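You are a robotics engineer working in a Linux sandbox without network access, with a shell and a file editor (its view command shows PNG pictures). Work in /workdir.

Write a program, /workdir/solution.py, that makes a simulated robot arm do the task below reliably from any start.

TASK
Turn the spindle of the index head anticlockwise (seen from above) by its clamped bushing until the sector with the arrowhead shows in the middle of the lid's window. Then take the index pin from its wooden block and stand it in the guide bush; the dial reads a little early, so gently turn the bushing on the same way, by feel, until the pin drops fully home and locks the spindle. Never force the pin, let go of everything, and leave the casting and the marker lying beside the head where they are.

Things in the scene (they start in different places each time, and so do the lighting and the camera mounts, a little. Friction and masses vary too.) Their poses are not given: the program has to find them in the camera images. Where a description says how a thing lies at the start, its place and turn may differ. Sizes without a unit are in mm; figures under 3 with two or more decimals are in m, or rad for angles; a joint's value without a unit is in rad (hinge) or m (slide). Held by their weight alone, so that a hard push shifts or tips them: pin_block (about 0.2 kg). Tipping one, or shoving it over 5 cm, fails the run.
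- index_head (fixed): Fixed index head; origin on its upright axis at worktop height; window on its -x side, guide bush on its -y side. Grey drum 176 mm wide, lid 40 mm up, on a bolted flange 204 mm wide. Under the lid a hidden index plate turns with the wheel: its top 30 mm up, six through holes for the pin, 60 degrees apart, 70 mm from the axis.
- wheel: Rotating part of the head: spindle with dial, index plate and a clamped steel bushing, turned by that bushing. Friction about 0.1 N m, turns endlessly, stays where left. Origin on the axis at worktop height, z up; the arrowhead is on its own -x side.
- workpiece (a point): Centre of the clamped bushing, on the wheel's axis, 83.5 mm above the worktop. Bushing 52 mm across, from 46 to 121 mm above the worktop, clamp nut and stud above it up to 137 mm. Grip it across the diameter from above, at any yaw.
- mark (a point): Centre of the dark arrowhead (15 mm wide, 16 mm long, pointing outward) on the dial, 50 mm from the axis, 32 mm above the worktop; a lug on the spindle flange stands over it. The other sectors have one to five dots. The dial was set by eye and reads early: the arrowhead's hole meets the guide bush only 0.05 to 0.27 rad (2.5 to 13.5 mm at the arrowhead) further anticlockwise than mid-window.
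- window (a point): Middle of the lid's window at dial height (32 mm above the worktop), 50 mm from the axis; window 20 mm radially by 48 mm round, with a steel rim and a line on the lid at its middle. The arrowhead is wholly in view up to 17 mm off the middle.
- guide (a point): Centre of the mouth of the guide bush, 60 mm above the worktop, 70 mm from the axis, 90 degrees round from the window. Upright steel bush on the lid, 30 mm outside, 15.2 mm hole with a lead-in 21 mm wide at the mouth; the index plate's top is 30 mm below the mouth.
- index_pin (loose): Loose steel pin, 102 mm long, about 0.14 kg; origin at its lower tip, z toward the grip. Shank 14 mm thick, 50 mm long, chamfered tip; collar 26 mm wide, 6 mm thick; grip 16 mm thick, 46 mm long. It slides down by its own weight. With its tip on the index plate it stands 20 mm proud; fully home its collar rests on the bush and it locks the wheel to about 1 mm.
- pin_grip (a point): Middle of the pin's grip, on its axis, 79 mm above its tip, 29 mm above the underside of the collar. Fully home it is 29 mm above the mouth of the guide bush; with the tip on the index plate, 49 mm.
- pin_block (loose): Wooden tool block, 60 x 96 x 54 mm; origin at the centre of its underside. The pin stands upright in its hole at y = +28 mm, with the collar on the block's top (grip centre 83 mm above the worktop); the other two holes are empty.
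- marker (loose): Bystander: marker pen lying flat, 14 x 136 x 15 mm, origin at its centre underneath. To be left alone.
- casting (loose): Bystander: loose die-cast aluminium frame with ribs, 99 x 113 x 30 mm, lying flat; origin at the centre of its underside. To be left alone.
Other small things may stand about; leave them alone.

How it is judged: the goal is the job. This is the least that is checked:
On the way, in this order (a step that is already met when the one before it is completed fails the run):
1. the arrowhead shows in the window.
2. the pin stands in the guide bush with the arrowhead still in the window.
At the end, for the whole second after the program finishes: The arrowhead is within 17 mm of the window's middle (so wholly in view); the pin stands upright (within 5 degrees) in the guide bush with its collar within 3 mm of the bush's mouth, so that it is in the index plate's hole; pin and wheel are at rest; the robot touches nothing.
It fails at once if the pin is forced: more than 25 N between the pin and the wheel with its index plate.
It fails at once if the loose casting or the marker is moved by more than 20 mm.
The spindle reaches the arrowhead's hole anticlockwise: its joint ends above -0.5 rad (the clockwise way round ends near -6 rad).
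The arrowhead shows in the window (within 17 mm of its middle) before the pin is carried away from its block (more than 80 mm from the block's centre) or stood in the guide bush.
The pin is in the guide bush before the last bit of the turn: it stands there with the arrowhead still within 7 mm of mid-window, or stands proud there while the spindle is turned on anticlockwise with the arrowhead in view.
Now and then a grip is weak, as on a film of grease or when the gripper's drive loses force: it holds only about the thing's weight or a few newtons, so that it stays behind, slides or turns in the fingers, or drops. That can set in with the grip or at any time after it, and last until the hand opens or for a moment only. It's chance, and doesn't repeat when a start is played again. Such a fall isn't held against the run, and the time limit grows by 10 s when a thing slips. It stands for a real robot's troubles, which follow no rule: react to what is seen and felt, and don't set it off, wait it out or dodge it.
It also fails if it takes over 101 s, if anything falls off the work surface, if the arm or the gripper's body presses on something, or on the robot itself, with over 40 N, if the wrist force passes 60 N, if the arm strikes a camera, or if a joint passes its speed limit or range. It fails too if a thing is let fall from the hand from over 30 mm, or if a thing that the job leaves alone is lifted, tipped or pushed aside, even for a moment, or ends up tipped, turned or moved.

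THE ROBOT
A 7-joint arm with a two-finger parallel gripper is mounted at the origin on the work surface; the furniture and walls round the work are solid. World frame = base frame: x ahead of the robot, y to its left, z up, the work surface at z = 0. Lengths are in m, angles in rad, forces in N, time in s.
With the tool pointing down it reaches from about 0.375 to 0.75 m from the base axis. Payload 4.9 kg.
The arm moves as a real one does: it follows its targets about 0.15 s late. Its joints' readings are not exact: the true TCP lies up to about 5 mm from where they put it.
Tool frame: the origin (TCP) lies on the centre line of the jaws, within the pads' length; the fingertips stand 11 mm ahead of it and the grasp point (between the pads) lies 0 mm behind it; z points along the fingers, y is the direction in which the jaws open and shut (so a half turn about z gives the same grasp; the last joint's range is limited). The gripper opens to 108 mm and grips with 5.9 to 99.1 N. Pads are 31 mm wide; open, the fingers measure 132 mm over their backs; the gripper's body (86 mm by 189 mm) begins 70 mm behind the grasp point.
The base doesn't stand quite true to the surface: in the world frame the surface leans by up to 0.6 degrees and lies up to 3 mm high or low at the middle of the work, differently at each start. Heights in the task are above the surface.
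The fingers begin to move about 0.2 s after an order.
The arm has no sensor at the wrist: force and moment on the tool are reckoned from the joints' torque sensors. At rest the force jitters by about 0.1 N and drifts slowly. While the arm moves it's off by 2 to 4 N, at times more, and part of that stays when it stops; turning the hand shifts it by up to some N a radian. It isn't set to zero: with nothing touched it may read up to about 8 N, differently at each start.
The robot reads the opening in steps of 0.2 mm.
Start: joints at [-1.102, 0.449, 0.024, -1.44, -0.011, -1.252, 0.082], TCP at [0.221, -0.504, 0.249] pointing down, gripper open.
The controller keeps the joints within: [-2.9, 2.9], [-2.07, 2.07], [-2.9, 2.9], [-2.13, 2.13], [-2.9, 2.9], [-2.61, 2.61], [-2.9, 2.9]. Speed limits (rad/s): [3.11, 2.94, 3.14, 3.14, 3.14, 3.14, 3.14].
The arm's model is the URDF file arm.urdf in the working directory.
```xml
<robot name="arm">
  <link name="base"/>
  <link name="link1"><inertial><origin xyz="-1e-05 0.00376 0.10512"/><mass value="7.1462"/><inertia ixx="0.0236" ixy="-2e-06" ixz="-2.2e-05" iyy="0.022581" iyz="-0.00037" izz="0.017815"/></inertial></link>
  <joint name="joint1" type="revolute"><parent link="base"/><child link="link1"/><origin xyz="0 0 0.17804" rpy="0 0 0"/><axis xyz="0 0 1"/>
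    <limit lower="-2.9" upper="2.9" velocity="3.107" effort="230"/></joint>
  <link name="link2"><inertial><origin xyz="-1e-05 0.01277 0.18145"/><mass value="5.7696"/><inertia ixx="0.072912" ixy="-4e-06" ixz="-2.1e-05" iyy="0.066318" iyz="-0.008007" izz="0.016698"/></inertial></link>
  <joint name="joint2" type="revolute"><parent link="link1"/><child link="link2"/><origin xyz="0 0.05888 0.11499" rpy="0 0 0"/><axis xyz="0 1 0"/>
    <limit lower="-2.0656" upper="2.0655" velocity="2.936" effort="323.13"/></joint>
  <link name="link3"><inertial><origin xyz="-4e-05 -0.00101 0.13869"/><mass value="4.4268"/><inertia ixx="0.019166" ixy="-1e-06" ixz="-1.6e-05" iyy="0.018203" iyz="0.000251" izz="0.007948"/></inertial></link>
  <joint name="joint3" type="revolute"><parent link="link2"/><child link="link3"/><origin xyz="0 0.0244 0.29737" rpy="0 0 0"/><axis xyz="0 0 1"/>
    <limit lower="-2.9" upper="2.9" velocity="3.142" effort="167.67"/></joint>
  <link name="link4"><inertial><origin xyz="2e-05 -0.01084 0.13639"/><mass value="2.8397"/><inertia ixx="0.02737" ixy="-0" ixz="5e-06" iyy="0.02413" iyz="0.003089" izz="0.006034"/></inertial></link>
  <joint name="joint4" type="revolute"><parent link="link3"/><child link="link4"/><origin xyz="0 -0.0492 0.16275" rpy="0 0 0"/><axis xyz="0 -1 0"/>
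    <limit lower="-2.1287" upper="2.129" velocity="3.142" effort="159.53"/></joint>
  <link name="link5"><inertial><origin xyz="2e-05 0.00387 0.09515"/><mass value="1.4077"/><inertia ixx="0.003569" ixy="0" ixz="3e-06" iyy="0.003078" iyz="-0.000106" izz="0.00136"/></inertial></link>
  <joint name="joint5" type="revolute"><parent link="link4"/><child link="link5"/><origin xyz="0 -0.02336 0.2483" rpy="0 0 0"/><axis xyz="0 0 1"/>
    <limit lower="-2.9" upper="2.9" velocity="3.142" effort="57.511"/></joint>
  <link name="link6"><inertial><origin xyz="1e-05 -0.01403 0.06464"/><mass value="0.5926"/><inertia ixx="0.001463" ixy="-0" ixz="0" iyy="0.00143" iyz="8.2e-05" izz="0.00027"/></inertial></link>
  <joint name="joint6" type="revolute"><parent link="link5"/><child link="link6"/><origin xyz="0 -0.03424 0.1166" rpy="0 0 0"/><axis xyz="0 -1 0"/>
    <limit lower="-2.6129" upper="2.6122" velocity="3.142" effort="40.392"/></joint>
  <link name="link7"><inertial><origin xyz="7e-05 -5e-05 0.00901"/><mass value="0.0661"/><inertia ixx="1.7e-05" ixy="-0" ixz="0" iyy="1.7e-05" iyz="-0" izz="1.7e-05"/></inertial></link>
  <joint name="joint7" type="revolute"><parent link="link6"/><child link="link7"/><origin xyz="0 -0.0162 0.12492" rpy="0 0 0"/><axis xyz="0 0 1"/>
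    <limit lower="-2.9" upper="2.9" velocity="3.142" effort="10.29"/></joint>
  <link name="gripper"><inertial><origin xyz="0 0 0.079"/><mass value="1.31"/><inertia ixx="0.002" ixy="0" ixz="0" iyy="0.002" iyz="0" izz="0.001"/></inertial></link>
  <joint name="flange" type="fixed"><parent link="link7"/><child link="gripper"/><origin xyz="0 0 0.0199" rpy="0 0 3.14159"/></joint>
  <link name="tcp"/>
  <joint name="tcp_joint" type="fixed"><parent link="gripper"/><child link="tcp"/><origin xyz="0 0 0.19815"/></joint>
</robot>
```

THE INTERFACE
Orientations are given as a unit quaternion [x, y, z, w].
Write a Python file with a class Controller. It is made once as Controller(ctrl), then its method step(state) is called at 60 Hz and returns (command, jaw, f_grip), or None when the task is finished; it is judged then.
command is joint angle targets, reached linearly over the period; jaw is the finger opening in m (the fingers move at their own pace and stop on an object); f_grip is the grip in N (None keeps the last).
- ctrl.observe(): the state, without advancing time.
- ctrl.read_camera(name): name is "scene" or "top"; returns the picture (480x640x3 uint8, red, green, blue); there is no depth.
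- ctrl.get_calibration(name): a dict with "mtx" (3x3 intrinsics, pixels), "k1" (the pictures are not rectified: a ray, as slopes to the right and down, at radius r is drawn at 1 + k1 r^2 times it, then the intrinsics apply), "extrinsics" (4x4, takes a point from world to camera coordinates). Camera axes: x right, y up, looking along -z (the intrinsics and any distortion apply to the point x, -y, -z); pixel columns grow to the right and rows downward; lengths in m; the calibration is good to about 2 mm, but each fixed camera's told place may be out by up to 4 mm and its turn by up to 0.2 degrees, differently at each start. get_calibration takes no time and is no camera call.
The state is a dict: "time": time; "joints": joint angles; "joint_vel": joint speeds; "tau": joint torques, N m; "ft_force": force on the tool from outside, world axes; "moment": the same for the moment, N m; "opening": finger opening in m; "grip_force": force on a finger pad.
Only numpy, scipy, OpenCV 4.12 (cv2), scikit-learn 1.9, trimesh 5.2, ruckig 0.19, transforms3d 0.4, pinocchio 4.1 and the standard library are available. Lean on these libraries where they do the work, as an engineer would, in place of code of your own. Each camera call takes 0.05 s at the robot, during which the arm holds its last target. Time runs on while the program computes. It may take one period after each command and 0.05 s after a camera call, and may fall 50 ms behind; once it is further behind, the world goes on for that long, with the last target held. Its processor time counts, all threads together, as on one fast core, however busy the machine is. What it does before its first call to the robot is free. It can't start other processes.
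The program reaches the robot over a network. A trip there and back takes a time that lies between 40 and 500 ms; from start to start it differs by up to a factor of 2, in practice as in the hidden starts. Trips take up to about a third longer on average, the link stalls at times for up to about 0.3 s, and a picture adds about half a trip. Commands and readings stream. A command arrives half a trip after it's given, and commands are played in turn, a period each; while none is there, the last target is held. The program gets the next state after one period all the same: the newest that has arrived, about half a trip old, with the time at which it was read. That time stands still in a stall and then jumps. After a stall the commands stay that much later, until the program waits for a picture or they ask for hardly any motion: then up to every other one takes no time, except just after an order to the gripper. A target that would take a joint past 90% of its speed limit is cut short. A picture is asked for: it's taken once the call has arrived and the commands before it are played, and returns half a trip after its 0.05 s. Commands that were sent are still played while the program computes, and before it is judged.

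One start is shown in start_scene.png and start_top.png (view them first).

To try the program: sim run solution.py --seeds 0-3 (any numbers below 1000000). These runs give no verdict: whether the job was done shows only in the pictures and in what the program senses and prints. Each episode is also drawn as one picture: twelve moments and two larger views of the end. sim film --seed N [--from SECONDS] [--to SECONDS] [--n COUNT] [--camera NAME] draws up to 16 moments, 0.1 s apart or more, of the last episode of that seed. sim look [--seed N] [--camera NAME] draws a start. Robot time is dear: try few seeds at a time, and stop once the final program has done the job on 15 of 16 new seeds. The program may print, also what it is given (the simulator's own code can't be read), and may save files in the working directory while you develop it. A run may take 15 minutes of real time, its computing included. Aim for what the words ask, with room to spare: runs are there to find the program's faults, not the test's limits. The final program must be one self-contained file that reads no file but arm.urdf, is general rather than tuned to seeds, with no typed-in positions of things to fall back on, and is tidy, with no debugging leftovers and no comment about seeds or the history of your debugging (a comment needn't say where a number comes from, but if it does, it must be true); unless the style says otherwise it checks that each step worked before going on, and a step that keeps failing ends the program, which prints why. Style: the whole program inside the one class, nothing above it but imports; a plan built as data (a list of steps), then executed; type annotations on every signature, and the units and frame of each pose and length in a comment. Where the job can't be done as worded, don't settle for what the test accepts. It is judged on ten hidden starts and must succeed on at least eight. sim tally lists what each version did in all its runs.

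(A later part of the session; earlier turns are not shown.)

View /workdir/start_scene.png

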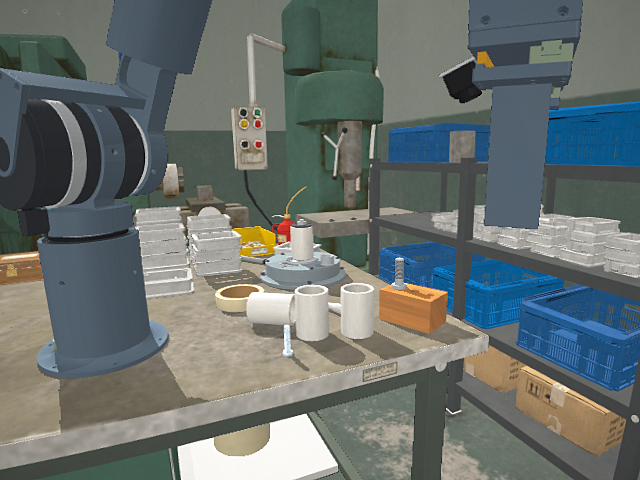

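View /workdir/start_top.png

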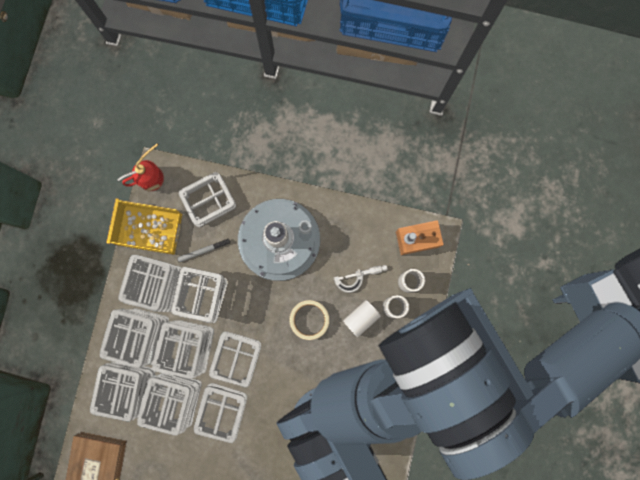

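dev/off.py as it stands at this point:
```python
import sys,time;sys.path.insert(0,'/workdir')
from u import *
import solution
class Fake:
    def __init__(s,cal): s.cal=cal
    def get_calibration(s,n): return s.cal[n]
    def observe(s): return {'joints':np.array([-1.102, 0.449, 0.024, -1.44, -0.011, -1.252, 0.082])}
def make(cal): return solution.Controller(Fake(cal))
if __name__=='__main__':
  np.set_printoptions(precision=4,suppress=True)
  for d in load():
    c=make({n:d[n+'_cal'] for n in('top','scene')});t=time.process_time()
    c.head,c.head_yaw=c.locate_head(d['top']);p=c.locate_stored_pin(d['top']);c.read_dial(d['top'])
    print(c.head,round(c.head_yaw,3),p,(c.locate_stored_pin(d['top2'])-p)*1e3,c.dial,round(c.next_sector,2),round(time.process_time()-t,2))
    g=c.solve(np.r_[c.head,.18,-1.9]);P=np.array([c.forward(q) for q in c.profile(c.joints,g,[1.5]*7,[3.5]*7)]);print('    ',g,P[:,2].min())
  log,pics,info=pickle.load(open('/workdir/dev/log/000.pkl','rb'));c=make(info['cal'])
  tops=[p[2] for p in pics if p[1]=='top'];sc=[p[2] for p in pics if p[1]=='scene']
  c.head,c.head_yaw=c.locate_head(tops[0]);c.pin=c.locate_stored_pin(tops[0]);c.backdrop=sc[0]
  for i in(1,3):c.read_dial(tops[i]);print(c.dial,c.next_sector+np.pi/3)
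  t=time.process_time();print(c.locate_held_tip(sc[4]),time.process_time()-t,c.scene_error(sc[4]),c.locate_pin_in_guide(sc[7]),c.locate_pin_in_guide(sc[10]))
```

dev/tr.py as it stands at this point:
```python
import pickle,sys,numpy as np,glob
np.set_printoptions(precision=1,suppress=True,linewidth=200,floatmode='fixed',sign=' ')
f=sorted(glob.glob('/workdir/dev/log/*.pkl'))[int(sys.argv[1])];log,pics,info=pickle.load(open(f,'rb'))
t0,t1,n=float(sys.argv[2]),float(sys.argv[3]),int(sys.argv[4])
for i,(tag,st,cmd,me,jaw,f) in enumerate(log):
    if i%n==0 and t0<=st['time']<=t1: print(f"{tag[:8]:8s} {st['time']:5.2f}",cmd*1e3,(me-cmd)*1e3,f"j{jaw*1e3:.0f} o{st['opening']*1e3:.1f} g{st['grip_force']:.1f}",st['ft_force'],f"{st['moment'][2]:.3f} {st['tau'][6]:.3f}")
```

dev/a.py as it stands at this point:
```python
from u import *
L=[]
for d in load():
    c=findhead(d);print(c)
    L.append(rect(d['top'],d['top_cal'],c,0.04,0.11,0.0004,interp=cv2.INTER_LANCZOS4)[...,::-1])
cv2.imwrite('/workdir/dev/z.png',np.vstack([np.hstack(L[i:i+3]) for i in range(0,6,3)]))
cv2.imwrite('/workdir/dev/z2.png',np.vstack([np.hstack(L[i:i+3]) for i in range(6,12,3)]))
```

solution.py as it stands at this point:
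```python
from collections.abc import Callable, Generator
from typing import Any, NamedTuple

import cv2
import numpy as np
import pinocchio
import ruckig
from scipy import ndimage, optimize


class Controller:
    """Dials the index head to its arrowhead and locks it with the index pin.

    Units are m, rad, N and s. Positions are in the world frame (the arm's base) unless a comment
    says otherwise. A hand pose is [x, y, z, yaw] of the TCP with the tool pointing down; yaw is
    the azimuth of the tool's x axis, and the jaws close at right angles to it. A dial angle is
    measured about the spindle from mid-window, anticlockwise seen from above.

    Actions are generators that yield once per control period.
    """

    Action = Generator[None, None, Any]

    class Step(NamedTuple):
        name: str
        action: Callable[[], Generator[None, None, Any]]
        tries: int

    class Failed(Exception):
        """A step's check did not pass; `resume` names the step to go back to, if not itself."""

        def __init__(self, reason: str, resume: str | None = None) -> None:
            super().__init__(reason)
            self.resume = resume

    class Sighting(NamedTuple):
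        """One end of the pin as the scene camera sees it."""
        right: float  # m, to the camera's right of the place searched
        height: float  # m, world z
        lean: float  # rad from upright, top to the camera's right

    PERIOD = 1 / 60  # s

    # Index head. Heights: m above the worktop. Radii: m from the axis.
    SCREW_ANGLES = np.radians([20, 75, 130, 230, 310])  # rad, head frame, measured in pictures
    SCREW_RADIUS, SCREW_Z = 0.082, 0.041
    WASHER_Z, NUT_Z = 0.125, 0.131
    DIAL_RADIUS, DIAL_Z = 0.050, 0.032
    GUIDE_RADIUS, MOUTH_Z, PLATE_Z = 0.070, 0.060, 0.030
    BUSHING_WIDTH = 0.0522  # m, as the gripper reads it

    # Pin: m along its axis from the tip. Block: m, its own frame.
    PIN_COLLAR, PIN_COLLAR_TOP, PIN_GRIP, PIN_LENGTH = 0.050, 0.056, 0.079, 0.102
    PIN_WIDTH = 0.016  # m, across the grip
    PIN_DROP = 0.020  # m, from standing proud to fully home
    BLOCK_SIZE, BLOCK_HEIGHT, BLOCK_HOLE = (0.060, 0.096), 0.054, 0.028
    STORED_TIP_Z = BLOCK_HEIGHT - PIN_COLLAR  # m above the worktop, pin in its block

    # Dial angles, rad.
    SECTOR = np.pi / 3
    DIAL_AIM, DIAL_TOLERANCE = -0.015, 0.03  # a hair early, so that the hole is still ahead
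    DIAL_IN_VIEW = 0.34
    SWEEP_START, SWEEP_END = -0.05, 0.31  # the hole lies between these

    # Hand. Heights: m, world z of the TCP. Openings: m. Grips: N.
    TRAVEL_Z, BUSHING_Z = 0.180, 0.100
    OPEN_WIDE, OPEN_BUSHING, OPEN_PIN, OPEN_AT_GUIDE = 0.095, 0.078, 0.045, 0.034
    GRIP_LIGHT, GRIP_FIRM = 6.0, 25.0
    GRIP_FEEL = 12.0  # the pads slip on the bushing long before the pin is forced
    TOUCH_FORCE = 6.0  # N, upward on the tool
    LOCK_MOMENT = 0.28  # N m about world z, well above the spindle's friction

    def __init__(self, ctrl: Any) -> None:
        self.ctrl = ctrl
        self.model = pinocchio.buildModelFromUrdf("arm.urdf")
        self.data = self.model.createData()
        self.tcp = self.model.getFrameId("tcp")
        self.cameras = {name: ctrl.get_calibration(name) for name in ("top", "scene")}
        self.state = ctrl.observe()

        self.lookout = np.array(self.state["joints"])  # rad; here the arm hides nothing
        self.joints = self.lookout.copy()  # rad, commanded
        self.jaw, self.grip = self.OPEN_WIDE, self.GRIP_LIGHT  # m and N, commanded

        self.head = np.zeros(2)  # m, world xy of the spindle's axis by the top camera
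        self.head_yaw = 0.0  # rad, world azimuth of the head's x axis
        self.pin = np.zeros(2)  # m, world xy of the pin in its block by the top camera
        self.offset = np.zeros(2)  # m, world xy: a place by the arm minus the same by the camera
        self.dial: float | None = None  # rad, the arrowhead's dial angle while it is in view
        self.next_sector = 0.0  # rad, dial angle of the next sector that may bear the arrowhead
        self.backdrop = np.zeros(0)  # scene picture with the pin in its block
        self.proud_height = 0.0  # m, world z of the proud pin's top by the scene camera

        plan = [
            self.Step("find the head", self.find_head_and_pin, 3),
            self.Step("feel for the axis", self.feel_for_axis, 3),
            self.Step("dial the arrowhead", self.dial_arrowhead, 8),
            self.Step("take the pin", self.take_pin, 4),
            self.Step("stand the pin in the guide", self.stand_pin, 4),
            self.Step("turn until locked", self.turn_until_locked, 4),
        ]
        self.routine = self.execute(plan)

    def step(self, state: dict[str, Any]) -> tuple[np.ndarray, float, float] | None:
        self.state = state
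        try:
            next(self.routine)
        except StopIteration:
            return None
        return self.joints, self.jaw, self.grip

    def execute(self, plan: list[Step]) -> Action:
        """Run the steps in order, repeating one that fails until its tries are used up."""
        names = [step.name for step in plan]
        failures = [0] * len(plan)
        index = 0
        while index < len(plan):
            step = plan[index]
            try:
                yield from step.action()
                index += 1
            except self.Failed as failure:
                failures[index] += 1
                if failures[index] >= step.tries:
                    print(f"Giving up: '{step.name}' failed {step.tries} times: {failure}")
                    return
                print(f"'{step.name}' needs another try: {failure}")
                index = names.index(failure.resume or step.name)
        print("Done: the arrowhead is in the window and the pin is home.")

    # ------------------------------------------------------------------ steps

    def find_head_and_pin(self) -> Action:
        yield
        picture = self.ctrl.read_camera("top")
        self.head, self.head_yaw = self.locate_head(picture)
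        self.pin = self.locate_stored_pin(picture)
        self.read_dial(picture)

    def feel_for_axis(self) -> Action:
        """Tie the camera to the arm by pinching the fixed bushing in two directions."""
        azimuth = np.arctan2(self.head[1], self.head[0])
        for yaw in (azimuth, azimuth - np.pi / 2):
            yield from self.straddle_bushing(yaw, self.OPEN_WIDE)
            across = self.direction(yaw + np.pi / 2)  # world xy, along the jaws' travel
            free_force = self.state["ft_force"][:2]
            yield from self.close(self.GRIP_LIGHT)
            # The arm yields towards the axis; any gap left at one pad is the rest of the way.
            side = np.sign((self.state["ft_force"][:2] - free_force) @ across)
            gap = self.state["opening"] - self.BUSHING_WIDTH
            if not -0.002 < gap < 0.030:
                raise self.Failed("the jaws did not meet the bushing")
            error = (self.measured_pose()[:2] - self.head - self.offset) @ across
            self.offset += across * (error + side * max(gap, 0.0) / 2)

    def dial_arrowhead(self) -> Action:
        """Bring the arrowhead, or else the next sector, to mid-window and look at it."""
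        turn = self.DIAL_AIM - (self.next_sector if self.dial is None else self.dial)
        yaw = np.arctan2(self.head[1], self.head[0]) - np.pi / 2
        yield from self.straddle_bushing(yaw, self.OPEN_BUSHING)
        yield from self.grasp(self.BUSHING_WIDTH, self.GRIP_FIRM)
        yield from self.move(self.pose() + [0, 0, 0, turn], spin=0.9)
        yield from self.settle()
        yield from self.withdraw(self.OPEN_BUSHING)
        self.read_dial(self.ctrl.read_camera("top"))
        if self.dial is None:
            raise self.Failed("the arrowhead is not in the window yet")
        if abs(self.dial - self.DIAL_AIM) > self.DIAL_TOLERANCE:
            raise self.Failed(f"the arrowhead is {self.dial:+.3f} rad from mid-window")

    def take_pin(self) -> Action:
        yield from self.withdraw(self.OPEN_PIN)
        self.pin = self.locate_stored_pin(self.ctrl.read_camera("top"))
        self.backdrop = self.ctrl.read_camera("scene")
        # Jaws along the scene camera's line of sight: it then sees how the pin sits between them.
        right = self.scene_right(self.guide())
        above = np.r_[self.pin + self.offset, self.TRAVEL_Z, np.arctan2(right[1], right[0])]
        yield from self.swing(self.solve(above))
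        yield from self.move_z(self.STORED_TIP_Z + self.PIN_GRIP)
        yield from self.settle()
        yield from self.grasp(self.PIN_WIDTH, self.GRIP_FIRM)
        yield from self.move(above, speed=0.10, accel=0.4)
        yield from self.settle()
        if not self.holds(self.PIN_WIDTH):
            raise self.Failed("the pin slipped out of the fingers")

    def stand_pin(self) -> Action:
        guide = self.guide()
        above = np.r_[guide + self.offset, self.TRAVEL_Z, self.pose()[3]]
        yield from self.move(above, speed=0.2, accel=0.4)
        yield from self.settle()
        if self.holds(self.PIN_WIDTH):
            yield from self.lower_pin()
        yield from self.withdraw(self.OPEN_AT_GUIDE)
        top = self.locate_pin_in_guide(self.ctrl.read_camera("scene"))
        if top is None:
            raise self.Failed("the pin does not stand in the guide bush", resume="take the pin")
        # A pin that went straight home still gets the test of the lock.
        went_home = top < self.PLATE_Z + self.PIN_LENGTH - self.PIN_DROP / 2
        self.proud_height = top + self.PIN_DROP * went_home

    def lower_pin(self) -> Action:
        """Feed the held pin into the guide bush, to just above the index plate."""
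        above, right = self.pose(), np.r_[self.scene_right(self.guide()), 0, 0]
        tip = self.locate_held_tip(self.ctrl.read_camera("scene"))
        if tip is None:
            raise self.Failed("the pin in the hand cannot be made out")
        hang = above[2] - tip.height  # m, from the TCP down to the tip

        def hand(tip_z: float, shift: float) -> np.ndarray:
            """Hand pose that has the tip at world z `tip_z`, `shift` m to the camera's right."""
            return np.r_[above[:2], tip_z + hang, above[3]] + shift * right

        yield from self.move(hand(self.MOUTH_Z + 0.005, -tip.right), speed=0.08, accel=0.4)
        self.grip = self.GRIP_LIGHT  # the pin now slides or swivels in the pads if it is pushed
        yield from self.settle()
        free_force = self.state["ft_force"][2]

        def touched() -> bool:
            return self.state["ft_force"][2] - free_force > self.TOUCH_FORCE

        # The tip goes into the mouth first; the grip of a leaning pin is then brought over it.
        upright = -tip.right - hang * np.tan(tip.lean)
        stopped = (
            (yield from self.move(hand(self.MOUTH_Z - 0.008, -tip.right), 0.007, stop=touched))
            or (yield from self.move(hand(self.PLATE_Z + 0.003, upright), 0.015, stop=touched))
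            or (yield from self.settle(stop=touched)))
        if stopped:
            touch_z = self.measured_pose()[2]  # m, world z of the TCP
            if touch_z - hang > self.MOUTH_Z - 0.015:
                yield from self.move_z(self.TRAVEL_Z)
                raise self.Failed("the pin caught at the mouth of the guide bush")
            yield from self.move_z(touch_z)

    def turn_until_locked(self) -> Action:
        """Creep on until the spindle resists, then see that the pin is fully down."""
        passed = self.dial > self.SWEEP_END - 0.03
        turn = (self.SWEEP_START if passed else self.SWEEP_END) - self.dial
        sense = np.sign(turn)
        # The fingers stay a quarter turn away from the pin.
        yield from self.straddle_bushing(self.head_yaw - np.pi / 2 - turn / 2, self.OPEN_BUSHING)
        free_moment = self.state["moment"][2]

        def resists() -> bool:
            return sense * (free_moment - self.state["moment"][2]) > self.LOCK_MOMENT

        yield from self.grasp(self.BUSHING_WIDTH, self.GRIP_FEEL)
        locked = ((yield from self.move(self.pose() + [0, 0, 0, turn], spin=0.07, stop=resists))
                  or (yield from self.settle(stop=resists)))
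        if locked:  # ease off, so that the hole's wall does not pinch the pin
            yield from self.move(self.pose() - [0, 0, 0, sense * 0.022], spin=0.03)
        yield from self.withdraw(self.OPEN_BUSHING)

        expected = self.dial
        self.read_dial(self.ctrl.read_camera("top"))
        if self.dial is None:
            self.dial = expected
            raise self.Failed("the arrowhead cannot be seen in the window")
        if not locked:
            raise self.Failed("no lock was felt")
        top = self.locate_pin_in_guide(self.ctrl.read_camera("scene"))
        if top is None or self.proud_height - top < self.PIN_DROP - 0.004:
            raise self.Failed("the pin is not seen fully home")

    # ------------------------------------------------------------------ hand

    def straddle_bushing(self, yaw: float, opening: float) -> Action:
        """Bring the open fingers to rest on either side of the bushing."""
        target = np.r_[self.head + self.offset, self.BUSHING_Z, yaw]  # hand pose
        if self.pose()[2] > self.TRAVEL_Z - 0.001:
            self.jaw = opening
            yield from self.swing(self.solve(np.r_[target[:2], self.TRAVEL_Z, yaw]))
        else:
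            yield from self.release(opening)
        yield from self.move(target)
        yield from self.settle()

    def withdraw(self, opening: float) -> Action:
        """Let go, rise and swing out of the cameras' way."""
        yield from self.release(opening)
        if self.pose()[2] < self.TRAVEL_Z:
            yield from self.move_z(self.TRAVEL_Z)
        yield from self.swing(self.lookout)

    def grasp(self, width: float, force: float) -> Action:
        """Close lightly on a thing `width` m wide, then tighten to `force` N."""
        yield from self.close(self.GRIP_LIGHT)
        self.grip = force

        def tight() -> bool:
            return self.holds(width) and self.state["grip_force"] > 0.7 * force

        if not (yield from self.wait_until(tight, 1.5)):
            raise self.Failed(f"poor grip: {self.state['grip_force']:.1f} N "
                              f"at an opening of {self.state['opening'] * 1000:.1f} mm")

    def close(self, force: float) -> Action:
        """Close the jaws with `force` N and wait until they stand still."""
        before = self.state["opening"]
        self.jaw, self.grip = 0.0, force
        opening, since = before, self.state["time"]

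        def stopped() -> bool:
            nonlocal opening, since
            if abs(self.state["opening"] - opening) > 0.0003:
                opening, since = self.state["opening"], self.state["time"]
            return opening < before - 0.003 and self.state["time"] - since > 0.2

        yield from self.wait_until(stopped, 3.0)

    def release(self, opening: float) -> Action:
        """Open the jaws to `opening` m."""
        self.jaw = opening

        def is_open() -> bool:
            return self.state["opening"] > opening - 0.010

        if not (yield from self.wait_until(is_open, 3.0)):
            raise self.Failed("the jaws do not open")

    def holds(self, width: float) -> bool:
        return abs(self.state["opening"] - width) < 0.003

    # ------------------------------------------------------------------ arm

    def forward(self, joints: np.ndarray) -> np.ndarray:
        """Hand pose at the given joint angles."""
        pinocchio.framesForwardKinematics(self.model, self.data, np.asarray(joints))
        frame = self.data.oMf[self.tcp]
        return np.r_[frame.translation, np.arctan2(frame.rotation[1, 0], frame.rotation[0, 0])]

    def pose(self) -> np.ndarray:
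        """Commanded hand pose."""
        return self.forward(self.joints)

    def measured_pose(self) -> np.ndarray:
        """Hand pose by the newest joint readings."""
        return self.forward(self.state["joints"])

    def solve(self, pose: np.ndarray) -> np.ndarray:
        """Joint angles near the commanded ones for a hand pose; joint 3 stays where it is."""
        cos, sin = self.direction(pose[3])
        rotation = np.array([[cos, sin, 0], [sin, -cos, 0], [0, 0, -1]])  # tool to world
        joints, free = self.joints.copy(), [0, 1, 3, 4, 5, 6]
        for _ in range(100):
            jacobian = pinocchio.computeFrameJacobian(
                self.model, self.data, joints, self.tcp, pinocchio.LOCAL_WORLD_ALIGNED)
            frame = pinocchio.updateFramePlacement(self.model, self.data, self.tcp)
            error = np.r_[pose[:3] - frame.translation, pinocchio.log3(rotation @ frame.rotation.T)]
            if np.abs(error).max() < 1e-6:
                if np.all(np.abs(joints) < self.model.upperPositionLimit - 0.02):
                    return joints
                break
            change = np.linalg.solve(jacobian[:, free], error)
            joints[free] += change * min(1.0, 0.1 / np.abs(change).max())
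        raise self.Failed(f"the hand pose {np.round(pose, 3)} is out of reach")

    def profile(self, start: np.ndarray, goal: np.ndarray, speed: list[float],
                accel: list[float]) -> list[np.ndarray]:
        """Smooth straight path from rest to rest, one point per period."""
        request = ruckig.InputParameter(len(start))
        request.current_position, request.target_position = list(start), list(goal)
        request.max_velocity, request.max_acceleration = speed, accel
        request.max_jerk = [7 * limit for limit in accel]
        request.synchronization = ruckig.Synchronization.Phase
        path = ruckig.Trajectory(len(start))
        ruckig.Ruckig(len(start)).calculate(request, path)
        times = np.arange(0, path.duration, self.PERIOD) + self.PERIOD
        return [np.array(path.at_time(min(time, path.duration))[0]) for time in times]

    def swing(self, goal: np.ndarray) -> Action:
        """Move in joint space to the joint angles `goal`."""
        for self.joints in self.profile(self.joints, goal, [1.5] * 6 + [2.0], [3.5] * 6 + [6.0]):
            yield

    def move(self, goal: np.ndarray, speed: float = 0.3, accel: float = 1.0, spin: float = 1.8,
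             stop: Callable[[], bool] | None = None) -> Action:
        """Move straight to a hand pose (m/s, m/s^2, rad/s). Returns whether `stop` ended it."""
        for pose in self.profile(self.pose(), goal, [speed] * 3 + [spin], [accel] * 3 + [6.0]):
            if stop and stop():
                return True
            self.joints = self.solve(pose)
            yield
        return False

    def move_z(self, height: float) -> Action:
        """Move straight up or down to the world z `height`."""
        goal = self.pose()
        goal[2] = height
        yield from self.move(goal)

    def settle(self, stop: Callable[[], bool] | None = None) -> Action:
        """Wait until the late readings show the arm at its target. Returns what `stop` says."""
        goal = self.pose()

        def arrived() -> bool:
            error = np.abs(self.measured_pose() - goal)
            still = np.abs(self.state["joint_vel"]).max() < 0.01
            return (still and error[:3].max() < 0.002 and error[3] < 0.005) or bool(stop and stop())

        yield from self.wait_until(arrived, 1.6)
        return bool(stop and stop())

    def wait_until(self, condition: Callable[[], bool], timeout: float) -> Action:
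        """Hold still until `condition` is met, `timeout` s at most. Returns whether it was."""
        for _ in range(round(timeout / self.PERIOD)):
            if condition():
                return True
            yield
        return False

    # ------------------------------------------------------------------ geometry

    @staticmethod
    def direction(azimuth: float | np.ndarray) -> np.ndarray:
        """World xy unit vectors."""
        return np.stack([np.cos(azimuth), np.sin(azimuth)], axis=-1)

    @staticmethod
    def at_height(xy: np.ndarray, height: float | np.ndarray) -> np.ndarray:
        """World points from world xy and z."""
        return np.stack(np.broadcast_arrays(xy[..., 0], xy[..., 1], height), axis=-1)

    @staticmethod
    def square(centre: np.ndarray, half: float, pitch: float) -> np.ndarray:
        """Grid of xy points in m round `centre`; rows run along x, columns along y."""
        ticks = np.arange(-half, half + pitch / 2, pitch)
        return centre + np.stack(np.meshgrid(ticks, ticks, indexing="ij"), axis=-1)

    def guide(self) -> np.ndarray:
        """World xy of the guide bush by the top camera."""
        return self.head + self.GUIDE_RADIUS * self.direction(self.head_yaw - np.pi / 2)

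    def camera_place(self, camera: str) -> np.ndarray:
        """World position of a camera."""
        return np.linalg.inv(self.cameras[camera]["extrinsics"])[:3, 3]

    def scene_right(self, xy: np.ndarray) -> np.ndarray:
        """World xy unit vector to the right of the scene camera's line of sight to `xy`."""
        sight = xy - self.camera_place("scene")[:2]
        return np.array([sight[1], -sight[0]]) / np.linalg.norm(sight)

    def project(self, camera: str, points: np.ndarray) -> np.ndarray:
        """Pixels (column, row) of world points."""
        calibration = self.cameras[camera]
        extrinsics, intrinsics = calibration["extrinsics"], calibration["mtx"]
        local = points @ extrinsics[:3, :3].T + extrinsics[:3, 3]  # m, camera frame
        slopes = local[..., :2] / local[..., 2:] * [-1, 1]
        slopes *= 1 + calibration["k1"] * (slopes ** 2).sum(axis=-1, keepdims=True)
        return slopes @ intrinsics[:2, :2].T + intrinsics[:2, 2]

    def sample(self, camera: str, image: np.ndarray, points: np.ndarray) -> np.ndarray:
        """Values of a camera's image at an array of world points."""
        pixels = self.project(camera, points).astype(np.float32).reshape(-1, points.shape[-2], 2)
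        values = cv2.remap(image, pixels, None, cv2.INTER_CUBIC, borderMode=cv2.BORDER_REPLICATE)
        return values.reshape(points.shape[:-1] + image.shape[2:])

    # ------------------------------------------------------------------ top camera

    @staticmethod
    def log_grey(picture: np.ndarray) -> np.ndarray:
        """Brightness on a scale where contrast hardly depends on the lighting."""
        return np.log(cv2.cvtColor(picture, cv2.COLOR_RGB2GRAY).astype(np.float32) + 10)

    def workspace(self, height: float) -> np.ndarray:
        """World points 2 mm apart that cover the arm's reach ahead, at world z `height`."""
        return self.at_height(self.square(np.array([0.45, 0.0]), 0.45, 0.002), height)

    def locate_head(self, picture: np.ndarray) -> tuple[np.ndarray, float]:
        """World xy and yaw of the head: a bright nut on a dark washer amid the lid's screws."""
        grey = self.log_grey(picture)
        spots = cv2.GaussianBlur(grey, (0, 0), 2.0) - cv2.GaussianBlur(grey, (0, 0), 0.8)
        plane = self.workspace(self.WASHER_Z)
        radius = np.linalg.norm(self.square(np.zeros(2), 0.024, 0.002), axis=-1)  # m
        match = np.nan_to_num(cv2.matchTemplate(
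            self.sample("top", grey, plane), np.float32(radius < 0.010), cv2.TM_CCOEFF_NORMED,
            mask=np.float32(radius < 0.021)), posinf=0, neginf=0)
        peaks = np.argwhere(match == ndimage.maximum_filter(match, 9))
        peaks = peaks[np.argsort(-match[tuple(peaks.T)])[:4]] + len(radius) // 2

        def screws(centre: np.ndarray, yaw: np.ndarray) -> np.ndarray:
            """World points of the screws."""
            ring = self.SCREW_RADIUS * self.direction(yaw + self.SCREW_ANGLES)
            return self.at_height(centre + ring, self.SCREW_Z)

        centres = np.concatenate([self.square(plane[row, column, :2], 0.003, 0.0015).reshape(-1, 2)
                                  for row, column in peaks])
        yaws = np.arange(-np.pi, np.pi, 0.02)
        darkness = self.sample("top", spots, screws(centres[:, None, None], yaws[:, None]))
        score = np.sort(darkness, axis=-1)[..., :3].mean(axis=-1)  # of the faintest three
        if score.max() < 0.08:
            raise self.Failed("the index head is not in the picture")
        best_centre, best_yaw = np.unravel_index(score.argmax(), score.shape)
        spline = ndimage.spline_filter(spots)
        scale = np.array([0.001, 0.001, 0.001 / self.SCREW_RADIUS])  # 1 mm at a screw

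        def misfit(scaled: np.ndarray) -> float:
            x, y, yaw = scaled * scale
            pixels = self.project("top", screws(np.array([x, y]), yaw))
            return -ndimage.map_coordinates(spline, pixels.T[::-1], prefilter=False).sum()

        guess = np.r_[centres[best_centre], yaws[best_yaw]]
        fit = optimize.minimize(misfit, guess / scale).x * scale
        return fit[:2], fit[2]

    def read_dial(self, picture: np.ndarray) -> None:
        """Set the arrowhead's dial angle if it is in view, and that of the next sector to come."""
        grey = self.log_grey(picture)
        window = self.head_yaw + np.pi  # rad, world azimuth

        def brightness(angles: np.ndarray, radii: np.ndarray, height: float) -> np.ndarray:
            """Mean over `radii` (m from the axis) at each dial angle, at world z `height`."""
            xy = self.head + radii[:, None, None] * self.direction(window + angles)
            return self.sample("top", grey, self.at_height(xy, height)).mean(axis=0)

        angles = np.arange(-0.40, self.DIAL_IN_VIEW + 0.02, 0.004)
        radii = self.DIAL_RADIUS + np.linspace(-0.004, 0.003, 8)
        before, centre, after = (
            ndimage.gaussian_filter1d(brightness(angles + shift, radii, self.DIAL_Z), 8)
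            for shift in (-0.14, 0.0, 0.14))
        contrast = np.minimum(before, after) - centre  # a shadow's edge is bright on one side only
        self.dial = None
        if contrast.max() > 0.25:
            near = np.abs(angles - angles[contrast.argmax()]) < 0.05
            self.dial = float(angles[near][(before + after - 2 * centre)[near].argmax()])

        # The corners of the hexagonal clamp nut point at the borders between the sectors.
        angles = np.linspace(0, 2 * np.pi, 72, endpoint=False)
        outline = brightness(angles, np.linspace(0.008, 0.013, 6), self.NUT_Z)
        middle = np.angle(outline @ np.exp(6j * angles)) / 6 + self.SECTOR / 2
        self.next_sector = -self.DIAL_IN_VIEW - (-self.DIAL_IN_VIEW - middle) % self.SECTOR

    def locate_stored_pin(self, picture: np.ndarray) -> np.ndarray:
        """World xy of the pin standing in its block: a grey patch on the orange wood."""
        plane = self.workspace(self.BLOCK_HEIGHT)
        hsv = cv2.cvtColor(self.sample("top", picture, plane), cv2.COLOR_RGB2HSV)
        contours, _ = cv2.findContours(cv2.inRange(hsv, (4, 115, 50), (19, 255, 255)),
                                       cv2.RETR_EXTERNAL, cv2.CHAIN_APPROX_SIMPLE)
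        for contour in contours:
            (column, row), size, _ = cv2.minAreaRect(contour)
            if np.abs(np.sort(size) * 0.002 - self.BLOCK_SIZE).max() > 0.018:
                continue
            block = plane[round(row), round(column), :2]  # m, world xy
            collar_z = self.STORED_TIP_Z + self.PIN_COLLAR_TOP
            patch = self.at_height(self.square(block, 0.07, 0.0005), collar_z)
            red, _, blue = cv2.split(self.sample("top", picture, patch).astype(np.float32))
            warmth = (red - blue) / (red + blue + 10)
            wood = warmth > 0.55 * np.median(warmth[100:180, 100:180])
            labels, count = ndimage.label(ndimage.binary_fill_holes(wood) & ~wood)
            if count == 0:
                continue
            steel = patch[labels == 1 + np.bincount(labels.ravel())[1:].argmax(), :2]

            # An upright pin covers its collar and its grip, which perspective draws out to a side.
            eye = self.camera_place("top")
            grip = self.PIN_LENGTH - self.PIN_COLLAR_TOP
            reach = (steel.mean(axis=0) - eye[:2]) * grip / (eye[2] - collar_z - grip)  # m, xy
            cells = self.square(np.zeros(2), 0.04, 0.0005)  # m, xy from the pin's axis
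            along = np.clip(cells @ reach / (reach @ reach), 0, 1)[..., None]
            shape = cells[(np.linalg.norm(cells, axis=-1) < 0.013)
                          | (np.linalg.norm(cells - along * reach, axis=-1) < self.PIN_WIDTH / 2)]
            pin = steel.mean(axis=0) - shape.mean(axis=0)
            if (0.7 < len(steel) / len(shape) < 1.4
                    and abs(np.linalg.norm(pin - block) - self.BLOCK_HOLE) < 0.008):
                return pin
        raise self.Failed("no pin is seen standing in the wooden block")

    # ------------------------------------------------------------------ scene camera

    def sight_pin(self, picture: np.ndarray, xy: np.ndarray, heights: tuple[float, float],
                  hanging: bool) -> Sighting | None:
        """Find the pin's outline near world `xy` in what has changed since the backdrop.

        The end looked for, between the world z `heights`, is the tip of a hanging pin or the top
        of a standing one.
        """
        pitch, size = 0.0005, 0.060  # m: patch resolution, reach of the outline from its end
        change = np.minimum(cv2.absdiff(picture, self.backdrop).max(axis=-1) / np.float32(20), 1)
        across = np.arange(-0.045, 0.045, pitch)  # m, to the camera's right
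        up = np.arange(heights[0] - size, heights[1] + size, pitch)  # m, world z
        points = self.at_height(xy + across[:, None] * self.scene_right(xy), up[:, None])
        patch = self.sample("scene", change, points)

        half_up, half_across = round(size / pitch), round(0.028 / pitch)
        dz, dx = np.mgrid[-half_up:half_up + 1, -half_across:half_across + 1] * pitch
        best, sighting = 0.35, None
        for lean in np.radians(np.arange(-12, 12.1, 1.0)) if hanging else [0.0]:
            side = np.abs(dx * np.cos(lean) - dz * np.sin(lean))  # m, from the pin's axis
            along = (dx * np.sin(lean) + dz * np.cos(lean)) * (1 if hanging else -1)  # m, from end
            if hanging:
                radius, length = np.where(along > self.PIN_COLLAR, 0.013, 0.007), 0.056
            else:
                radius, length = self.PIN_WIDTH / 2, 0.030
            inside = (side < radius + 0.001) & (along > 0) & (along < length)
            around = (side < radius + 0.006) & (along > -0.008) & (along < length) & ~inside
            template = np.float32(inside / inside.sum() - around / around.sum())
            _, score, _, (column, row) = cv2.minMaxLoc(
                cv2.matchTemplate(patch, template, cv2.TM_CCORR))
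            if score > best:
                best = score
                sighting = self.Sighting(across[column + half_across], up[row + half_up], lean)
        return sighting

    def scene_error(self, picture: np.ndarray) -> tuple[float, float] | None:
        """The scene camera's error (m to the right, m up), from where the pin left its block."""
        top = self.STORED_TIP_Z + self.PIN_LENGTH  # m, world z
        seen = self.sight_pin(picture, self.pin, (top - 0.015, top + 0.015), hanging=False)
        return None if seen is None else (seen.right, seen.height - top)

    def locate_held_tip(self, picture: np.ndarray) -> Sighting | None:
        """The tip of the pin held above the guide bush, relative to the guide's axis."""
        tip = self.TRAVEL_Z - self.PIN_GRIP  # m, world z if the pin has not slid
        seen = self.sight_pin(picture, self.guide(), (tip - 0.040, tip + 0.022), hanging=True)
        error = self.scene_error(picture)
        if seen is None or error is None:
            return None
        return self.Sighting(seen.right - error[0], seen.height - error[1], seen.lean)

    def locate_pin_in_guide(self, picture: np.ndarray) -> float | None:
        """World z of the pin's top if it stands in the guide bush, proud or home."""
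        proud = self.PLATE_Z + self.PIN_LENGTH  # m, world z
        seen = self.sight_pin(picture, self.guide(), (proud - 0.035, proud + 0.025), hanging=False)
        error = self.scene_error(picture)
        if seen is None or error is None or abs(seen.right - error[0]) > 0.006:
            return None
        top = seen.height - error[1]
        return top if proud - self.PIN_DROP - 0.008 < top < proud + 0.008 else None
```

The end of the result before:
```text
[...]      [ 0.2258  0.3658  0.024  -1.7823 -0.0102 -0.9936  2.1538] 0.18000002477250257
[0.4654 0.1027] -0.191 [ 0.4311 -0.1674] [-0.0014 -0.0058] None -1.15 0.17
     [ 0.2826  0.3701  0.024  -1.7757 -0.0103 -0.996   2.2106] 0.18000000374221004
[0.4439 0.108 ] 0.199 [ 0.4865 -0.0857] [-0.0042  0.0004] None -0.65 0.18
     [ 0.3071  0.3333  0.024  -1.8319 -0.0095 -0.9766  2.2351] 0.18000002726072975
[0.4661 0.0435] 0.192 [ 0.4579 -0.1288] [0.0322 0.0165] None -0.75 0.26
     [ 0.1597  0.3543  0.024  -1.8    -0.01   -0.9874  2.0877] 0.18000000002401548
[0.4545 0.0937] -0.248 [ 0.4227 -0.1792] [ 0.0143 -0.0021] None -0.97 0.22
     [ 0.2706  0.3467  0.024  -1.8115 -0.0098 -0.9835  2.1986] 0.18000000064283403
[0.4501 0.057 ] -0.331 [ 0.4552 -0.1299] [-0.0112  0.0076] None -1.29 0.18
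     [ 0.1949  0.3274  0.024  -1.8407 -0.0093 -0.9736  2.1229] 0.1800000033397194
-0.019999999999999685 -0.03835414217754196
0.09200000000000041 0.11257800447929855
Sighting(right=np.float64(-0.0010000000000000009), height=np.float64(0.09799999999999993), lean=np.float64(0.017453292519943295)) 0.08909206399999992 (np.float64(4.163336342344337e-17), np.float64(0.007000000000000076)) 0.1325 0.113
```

```bash
cd /workdir; python - <<'E'
s=open('solution.py').read()
s=s.replace("""            inside = (side < radius + 0.001) & (along > 0) & (along < length)
""","""            inside = (side < radius + halo) & (along > -halo) & (along < length)
""").replace("""        change = np.minimum(""","""        halo = 0.0015  # m by which a blurred edge outgrows the pin
        change = np.minimum(""")
s=s.replace("""        if tip is None:
            raise self.Failed("the pin in the hand cannot be made out")
""","""        if tip is None:  # held but not made out: take it as it was grasped, and go by feel
            tip = self.Sighting(0.0, above[2] - self.PIN_GRIP, 0.0)
""")
open('solution.py','w').write(s)
E
cat solution.py dev/wrap.py > dev/dbg.py; time sim run dev/dbg.py --seeds 1-4
```

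```text
seed 1: ran (67.48 s, 0.16 s of it while the program computed)
  peaks (forces smoothed over 0.04 s; joint_speed as a share of its limit): {'wrist_N': 17.27, 'joint_speed': 0.56}
  printed:
    0.0 find the head off=[0. 0.]
       dial None next -1.12 nut -0.073
    0.0 feel for the axis off=[0. 0.]
    9.7 dial the arrowhead off=[ 5.5 -7.2]
       dial -0.056 next -1.11 nut -0.063
    'dial the arrowhead' needs another try: the arrowhead is -0.056 rad from mid-window
    19.0 dial the arrowhead off=[ 5.5 -7.2]
       dial -0.012 next -1.06 nut -0.013
    29.1 take the pin off=[ 5.5 -7.2]
    38.6 stand the pin in the guide off=[ 5.5 -7.2]
       tip [-1.5 98.   0. ] err [8.  0.5]
       top 130.5
    50.5 turn until locked off=[ 5.5 -7.2]
       dial 0.188 next -0.823 nut 0.224
       top 111.0
    Done: the arrowhead is in the window and the pin is home.
    log 4
seed 2: ran (55.96 s, 0.14 s of it while the program computed)
  peaks (forces smoothed over 0.04 s; joint_speed as a share of its limit): {'wrist_N': 12.72, 'joint_speed': 0.63}
  printed:
    0.0 find the head off=[0. 0.]
       dial None next -0.864 nut 0.183
    0.0 feel for the axis off=[0. 0.]
    9.7 dial the arrowhead off=[-2.  -3.8]
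       dial -0.028 next -1.09 nut -0.043
    18.4 take the pin off=[-2.  -3.8]
    27.7 stand the pin in the guide off=[-2.  -3.8]
       tip [-3.  99.5 34.9] err [-4.  -1.5]
       top 134.5
    39.5 turn until locked off=[-2.  -3.8]
       dial 0.116 next -0.946 nut 0.101
       top 114.0
    Done: the arrowhead is in the window and the pin is home.
    log 3
seed 3: ran (53.93 s, 0.07 s of it while the program computed)
  peaks (forces smoothed over 0.04 s; joint_speed as a share of its limit): {'wrist_N': 7.91, 'joint_speed': 0.59}
  printed:
    0.0 find the head off=[0. 0.]
       dial None next -1.349 nut -0.302
    0.0 feel for the axis off=[0. 0.]
    9.2 dial the arrowhead off=[1.4 0.3]
       dial -0.024 next -1.084 nut -0.037
    17.8 take the pin off=[1.4 0.3]
    26.6 stand the pin in the guide off=[1.4 0.3]
       tip [ 0.5 98.5  0. ] err [-3.5 -1. ]
       top 131.0
    37.5 turn until locked off=[1.4 0.3]
       dial 0.192 next -0.881 nut 0.166
       top 112.0
    Done: the arrowhead is in the window and the pin is home.
    log 2
seed 4: ran (49.83 s, 0.09 s of it while the program computed)
  peaks (forces smoothed over 0.04 s; joint_speed as a share of its limit): {'wrist_N': 16.37, 'joint_speed': 0.63}
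  printed:
    0.0 find the head off=[0. 0.]
       dial None next -0.89 nut 0.157
    0.0 feel for the axis off=[0. 0.]
    8.6 dial the arrowhead off=[ 6.4 -3.3]
       dial -0.004 next -1.073 nut -0.026
    16.3 take the pin off=[ 6.4 -3.3]
    23.9 stand the pin in the guide off=[ 6.4 -3.3]
       tip [-1. 98.  0.] err [2. 7.]
       top 130.5
    34.6 turn until locked off=[ 6.4 -3.3]
       dial 0.2 next -0.913 nut 0.134
       top 111.0
    Done: the arrowhead is in the window and the pin is home.
    log 1
seed 1 drawn, picture: /workdir/pics/film_17_1.png
seed 2 drawn, picture: /workdir/pics/film_17_2.png
seed 3 drawn, picture: /workdir/pics/film_17_3.png
seed 4 drawn, picture: /workdir/pics/film_17_4.png
4 run

real	1m29.466s
user	0m0.024s
sys	0m0.007s
```

```bash
cd /workdir; cat > dev/ins.py <<'E'
import pickle,sys,numpy as np,glob
np.set_printoptions(precision=1,suppress=True,linewidth=200,floatmode='fixed',sign=' ')
for k in sys.argv[1:]:
    log,pics,info=pickle.load(open(f'/workdir/dev/log/{int(k):03d}.pkl','rb'))
    L=[l for l in log if l[0]=='stand_pi' and l[5]==6 and l[4]==0]
    s=f'log {k}'
    if L:
        F=np.array([l[1]['ft_force'] for l in L]);z=np.array([l[3][2] for l in L]);i=np.argmax(np.abs(z-L[0][2][2])<.001);F0=F[i+10]
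        s+=f" insert: endF {F[-5:].mean(0)-F0} maxFz {(F[i:,2]-F0[2]).max():.1f} z_end {z[-1]*1e3:.1f} open {L[-1][1]['opening']*1e3:.1f} dev {(L[-1][3]-L[-1][2])[:2]*1e3}"
    L=[l for l in log if l[0]=='turn_unt' and l[5]==12 and l[4]==0]
    if L:
        j=next(i for i,l in enumerate(log) if l[0]=='turn_unt' and l[4]==0);m0=log[j][1]['moment'][2]
        M=m0-np.array([l[1]['moment'][2] for l in L]);s+=' M '+' '.join(f'{m:.2f}' for m in M[::20])
    print(s)
E
python dev/ins.py 1 2 3 4
cat > dev/sheet.py <<'E'
import pickle,sys,numpy as np,cv2
sys.path.insert(0,'/workdir/dev');from off import make
R=[]
for k in sys.argv[1:]:
    log,pics,info=pickle.load(open(f'/workdir/dev/log/{int(k):03d}.pkl','rb'));c=make(info['cal']);x=info['x'];c.head,c.head_yaw=x[:2],x[2]
    def top(im):
        G=c.square(np.zeros(2),.1,.001)[::-1,::-1];a=x[2];G=G@np.array([[np.cos(a),np.sin(a)],[-np.sin(a),np.cos(a)]])+x[:2]
        return c.sample('top',im,c.at_height(G,.032))[:200,:200]
    def sc(im):
        u,v=c.project('scene',np.r_[c.guide(),.1]).astype(int);return cv2.resize(im[v-40:v+40,u-30:u+50],(200,200),interpolation=cv2.INTER_CUBIC)
    T=lambda tag,n:[p[2] for p in pics if p[0]==tag and p[1]==n]
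    z=np.zeros((200,200,3),np.uint8)
    a,b,d,e=T('dial_arr','top'),T('stand_pi','scene'),T('turn_unt','top'),[p[2] for p in pics if p[1]=='scene']
    row=np.hstack([top(a[-1]) if a else z,sc(b[0]) if b else z,sc(b[-1]) if b else z,top(d[-1]) if d else z,sc(e[-1]) if e else z])[...,::-1].copy();cv2.putText(row,k,(3,15),0,.5,(0,0,255),2);R.append(row)
if len(R)>4:
    if len(R)%2:R.append(R[0]*0)
    R=[np.hstack(R[i:i+2]) for i in range(0,len(R),2)]
cv2.imwrite('/workdir/dev/z.png',np.vstack(R))
E
python dev/sheet.py 1 2 3 4
```

View /workdir/dev/z.png

```text
log 1 insert: endF [ 0.6 -0.1 -0.6] maxFz 0.5 z_end 115.2 open 15.7 dev [-0.1 -0.1] M -0.02 -0.01 -0.02 0.07 0.09 0.09 0.09 0.15 0.05 0.08 0.15 0.17 0.36 0.57 0.66
log 2 insert: endF [ 1.6  1.0  0.2] maxFz 2.3 z_end 114.6 open 15.7 dev [-0.1 -0.0] M -0.02 -0.01 -0.00 -0.00 0.12 0.15 0.15 0.15 0.17 0.14 0.13 0.12 0.02 0.09 0.54 0.56
log 3 insert: endF [ 1.3 -0.4 -0.9] maxFz 0.6 z_end 113.6 open 15.7 dev [-0.0 -0.1] M -0.01 -0.01 0.00 0.00 0.10 0.14 0.08 0.01 0.02 0.12 0.10 0.36 0.63 0.67
log 4 insert: endF [-1.2 -1.0 -0.2] maxFz 1.8 z_end 115.2 open 15.7 dev [-0.1 -0.1] M -0.04 -0.04 -0.05 -0.04 0.06 0.06 0.02 0.09 0.09 0.04 0.09 0.01 0.03 0.47 0.64 0.60
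```

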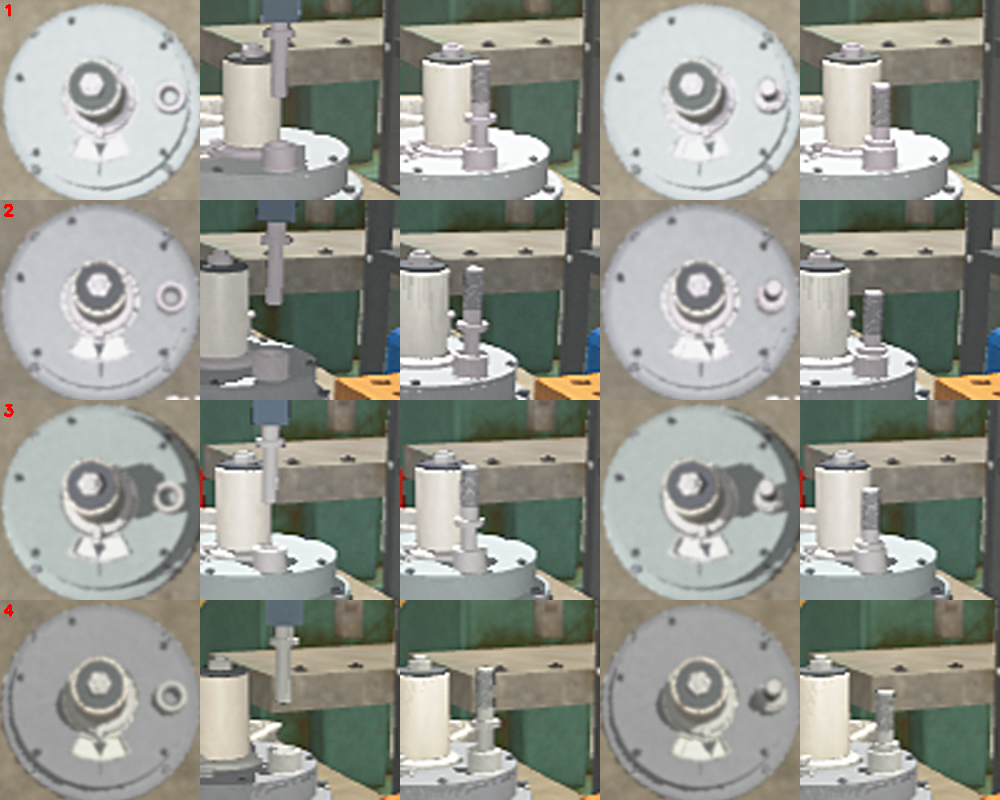

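```bash
cd /workdir; python - <<'E'
s=open('solution.py').read()
def R(a,b):
    global s
    assert s.count(a)==1,a
    s=s.replace(a,b)
R("""    TRAVEL_Z, BUSHING_Z = 0.180, 0.100
""","""    TRAVEL_Z, BUSHING_Z = 0.180, 0.100
    SHOW_Z = 0.220  # the held pin stands out above the bushing in the scene picture
""")
R("np.r_[guide + self.offset, self.TRAVEL_Z, self.pose()[3]]","np.r_[self.guide() + self.offset, self.SHOW_Z, self.pose()[3]]")
R("""        guide = self.guide()
        above""","""        above""")
R("tip = self.TRAVEL_Z - self.PIN_GRIP  # m","tip = self.SHOW_Z - self.PIN_GRIP  # m")
R("""                yield from self.move_z(self.TRAVEL_Z)
                raise""","""                yield from self.move_z(self.TRAVEL_Z)
                raise""")
R("halo = 0.0015","halo = 0.002")
R("""-tip.right), speed=0.08, accel=0.4)""","""-tip.right), speed=0.12, accel=0.4)""")
R("""        upright = -tip.right - hang * np.tan(tip.lean)
        stopped = (
            (yield from self.move(hand(self.MOUTH_Z - 0.008, -tip.right), 0.007, stop=touched))
            or (yield from self.move(hand(self.PLATE_Z + 0.003, upright), 0.015, stop=touched))
            or (yield from self.settle(stop=touched)))
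""","""        # A pin that seems to hang low is not trusted to: it is lowered until the plate is felt.
        entered = hand(self.MOUTH_Z - 0.008, -tip.right)
        seated = hand(self.PLATE_Z + 0.002, -tip.right - hang * np.tan(tip.lean))
        seated[2] = min(seated[2], self.PLATE_Z + self.PIN_GRIP + 0.004)
        stopped = ((yield from self.move(entered, speed=0.007, stop=touched))
                   or (yield from self.move(seated, speed=0.012, stop=touched))
                   or (yield from self.settle(stop=touched)))
""")
open('solution.py','w').write(s)
E
cat solution.py dev/wrap.py > dev/dbg.py; time sim run dev/dbg.py --seeds 5-11 | grep -vE "find the head|feel for|drawn|printed"
```

```text
seed 5: ran (85.08 s, 0.17 s of it while the program computed)
  peaks (forces smoothed over 0.04 s; joint_speed as a share of its limit): {'wrist_N': 12.98, 'joint_speed': 0.63}
       dial None next -0.356 nut -0.356
    8.5 dial the arrowhead off=[ 2.9 -3.1]
       dial None next -1.111 nut -0.064
    'dial the arrowhead' needs another try: the arrowhead is not in the window yet
    15.0 dial the arrowhead off=[ 2.9 -3.1]
       dial 0.04 next -1.053 nut -0.006
    'dial the arrowhead' needs another try: the arrowhead is +0.040 rad from mid-window
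    24.8 dial the arrowhead off=[ 2.9 -3.1]
       dial -0.016 next -1.105 nut -0.058
    33.6 take the pin off=[ 2.9 -3.1]
    'take the pin' needs another try: poor grip: 7.3 N at an opening of 15.7 mm
    40.3 take the pin off=[ 2.9 -3.1]
    'take the pin' needs another try: poor grip: 6.1 N at an opening of 15.7 mm
    48.9 take the pin off=[ 2.9 -3.1]
    58.7 stand the pin in the guide off=[ 2.9 -3.1]
       tip [ -1. 140.   0.] err [ 2.5 -0.5]
       top 133.0
    70.0 turn until locked off=[ 2.9 -3.1]
       dial 0.2 next -0.84 nut 0.207
       top 113.5
    Done: the arrowhead is in the window and the pin is home.
    log 8
seed 6: ran (48.85 s, 0.14 s of it while the program computed)
  peaks (forces smoothed over 0.04 s; joint_speed as a share of its limit): {'wrist_N': 12.39, 'joint_speed': 0.63}
       dial None next -0.508 nut -0.508
    8.6 dial the arrowhead off=[ 0.9 -2. ]
       dial -0.02 next -1.097 nut -0.05
    15.5 take the pin off=[ 0.9 -2. ]
    23.3 stand the pin in the guide off=[ 0.9 -2. ]
       tip [ -1.  140.5 -17.5] err [-1.5  6. ]
       top 131.0
    34.4 turn until locked off=[ 0.9 -2. ]
       dial 0.148 next -0.887 nut 0.16
       top 112.0
    Done: the arrowhead is in the window and the pin is home.
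    log 5
seed 7: ran (55.21 s, 0.21 s of it while the program computed)
  peaks (forces smoothed over 0.04 s; joint_speed as a share of its limit): {'wrist_N': 12.88, 'joint_speed': 0.63}
       dial None next -1.152 nut -0.105
    9.7 dial the arrowhead off=[-0.2 -4.2]
       dial -0.024 next -1.123 nut -0.076
    18.1 take the pin off=[-0.2 -4.2]
    27.1 stand the pin in the guide off=[-0.2 -4.2]
       tip [ -1.  141.5   0. ] err [-1. -1.]
       top 133.0
    39.5 turn until locked off=[-0.2 -4.2]
       dial 0.092 next -0.975 nut 0.072
       top 114.5
    Done: the arrowhead is in the window and the pin is home.
    log 7
seed 8: ran (53.36 s, 0.2 s of it while the program computed)
  peaks (forces smoothed over 0.04 s; joint_speed as a share of its limit): {'wrist_N': 15.16, 'joint_speed': 0.6}
       dial None next -0.649 nut 0.398
    9.4 dial the arrowhead off=[ 3.2 -1.6]
       dial 0.012 next -1.06 nut -0.013
    17.6 take the pin off=[ 3.2 -1.6]
    26.2 stand the pin in the guide off=[ 3.2 -1.6]
       tip [  0.  140.  -17.5] err [1. 3.]
       top 130.0
    37.9 turn until locked off=[ 3.2 -1.6]
       dial 0.204 next -0.828 nut 0.219
       top 110.0
    Done: the arrowhead is in the window and the pin is home.
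    log 6
seed 9: ran (52.28 s, 0.13 s of it while the program computed)
  peaks (forces smoothed over 0.04 s; joint_speed as a share of its limit): {'wrist_N': 13.08, 'joint_speed': 0.62}
       dial None next -0.745 nut 0.302
    9.1 dial the arrowhead off=[-2.6 -3.7]
       dial -0.04 next -1.076 nut -0.029
    17.4 take the pin off=[-2.6 -3.7]
    26.2 stand the pin in the guide off=[-2.6 -3.7]
       tip [ -1.5 142.   17.5] err [-4.   2.5]
       top 131.5
    37.9 turn until locked off=[-2.6 -3.7]
       dial 0.076 next -0.957 nut 0.09
       top 112.0
    Done: the arrowhead is in the window and the pin is home.
    log 9
seed 10: ran (63.64 s, 0.11 s of it while the program computed)
  peaks (forces smoothed over 0.04 s; joint_speed as a share of its limit): {'wrist_N': 13.09, 'joint_speed': 0.63}
       dial None next -0.976 nut 0.071
    9.1 dial the arrowhead off=[ 1.4 -4.7]
       dial -0.004 next -1.031 nut 0.016
    16.8 take the pin off=[ 1.4 -4.7]
    25.0 stand the pin in the guide off=[ 1.4 -4.7]
       tip [ -1. 142.   0.] err [1.  4.5]
       top 132.0
    36.6 turn until locked off=[ 1.4 -4.7]
       dial 0.088 next -0.968 nut 0.079
       top 132.5
    'turn until locked' needs another try: the pin is not seen fully home
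    47.7 turn until locked off=[ 1.4 -4.7]
       dial 0.252 next -0.805 nut 0.242
       top 112.0
    Done: the arrowhead is in the window and the pin is home.
    log 11
seed 11: ran (50.99 s, 0.17 s of it while the program computed)
  peaks (forces smoothed over 0.04 s; joint_speed as a share of its limit): {'wrist_N': 16.65, 'joint_speed': 0.63}
       dial None next -1.289 nut -0.242
    8.9 dial the arrowhead off=[ 8.  -1.3]
       dial -0.032 next -1.126 nut -0.079
    17.4 take the pin off=[ 8.  -1.3]
    25.4 stand the pin in the guide off=[ 8.  -1.3]
       tip [  1.  139.5 -17.5] err [ 2.  -1.5]
       top 131.5
    36.6 turn until locked off=[ 8.  -1.3]
       dial 0.084 next -0.985 nut 0.062
       top 111.5
    Done: the arrowhead is in the window and the pin is home.
    log 10
7 run

real	3m1.654s
user	0m0.032s
sys	0m0.009s
```

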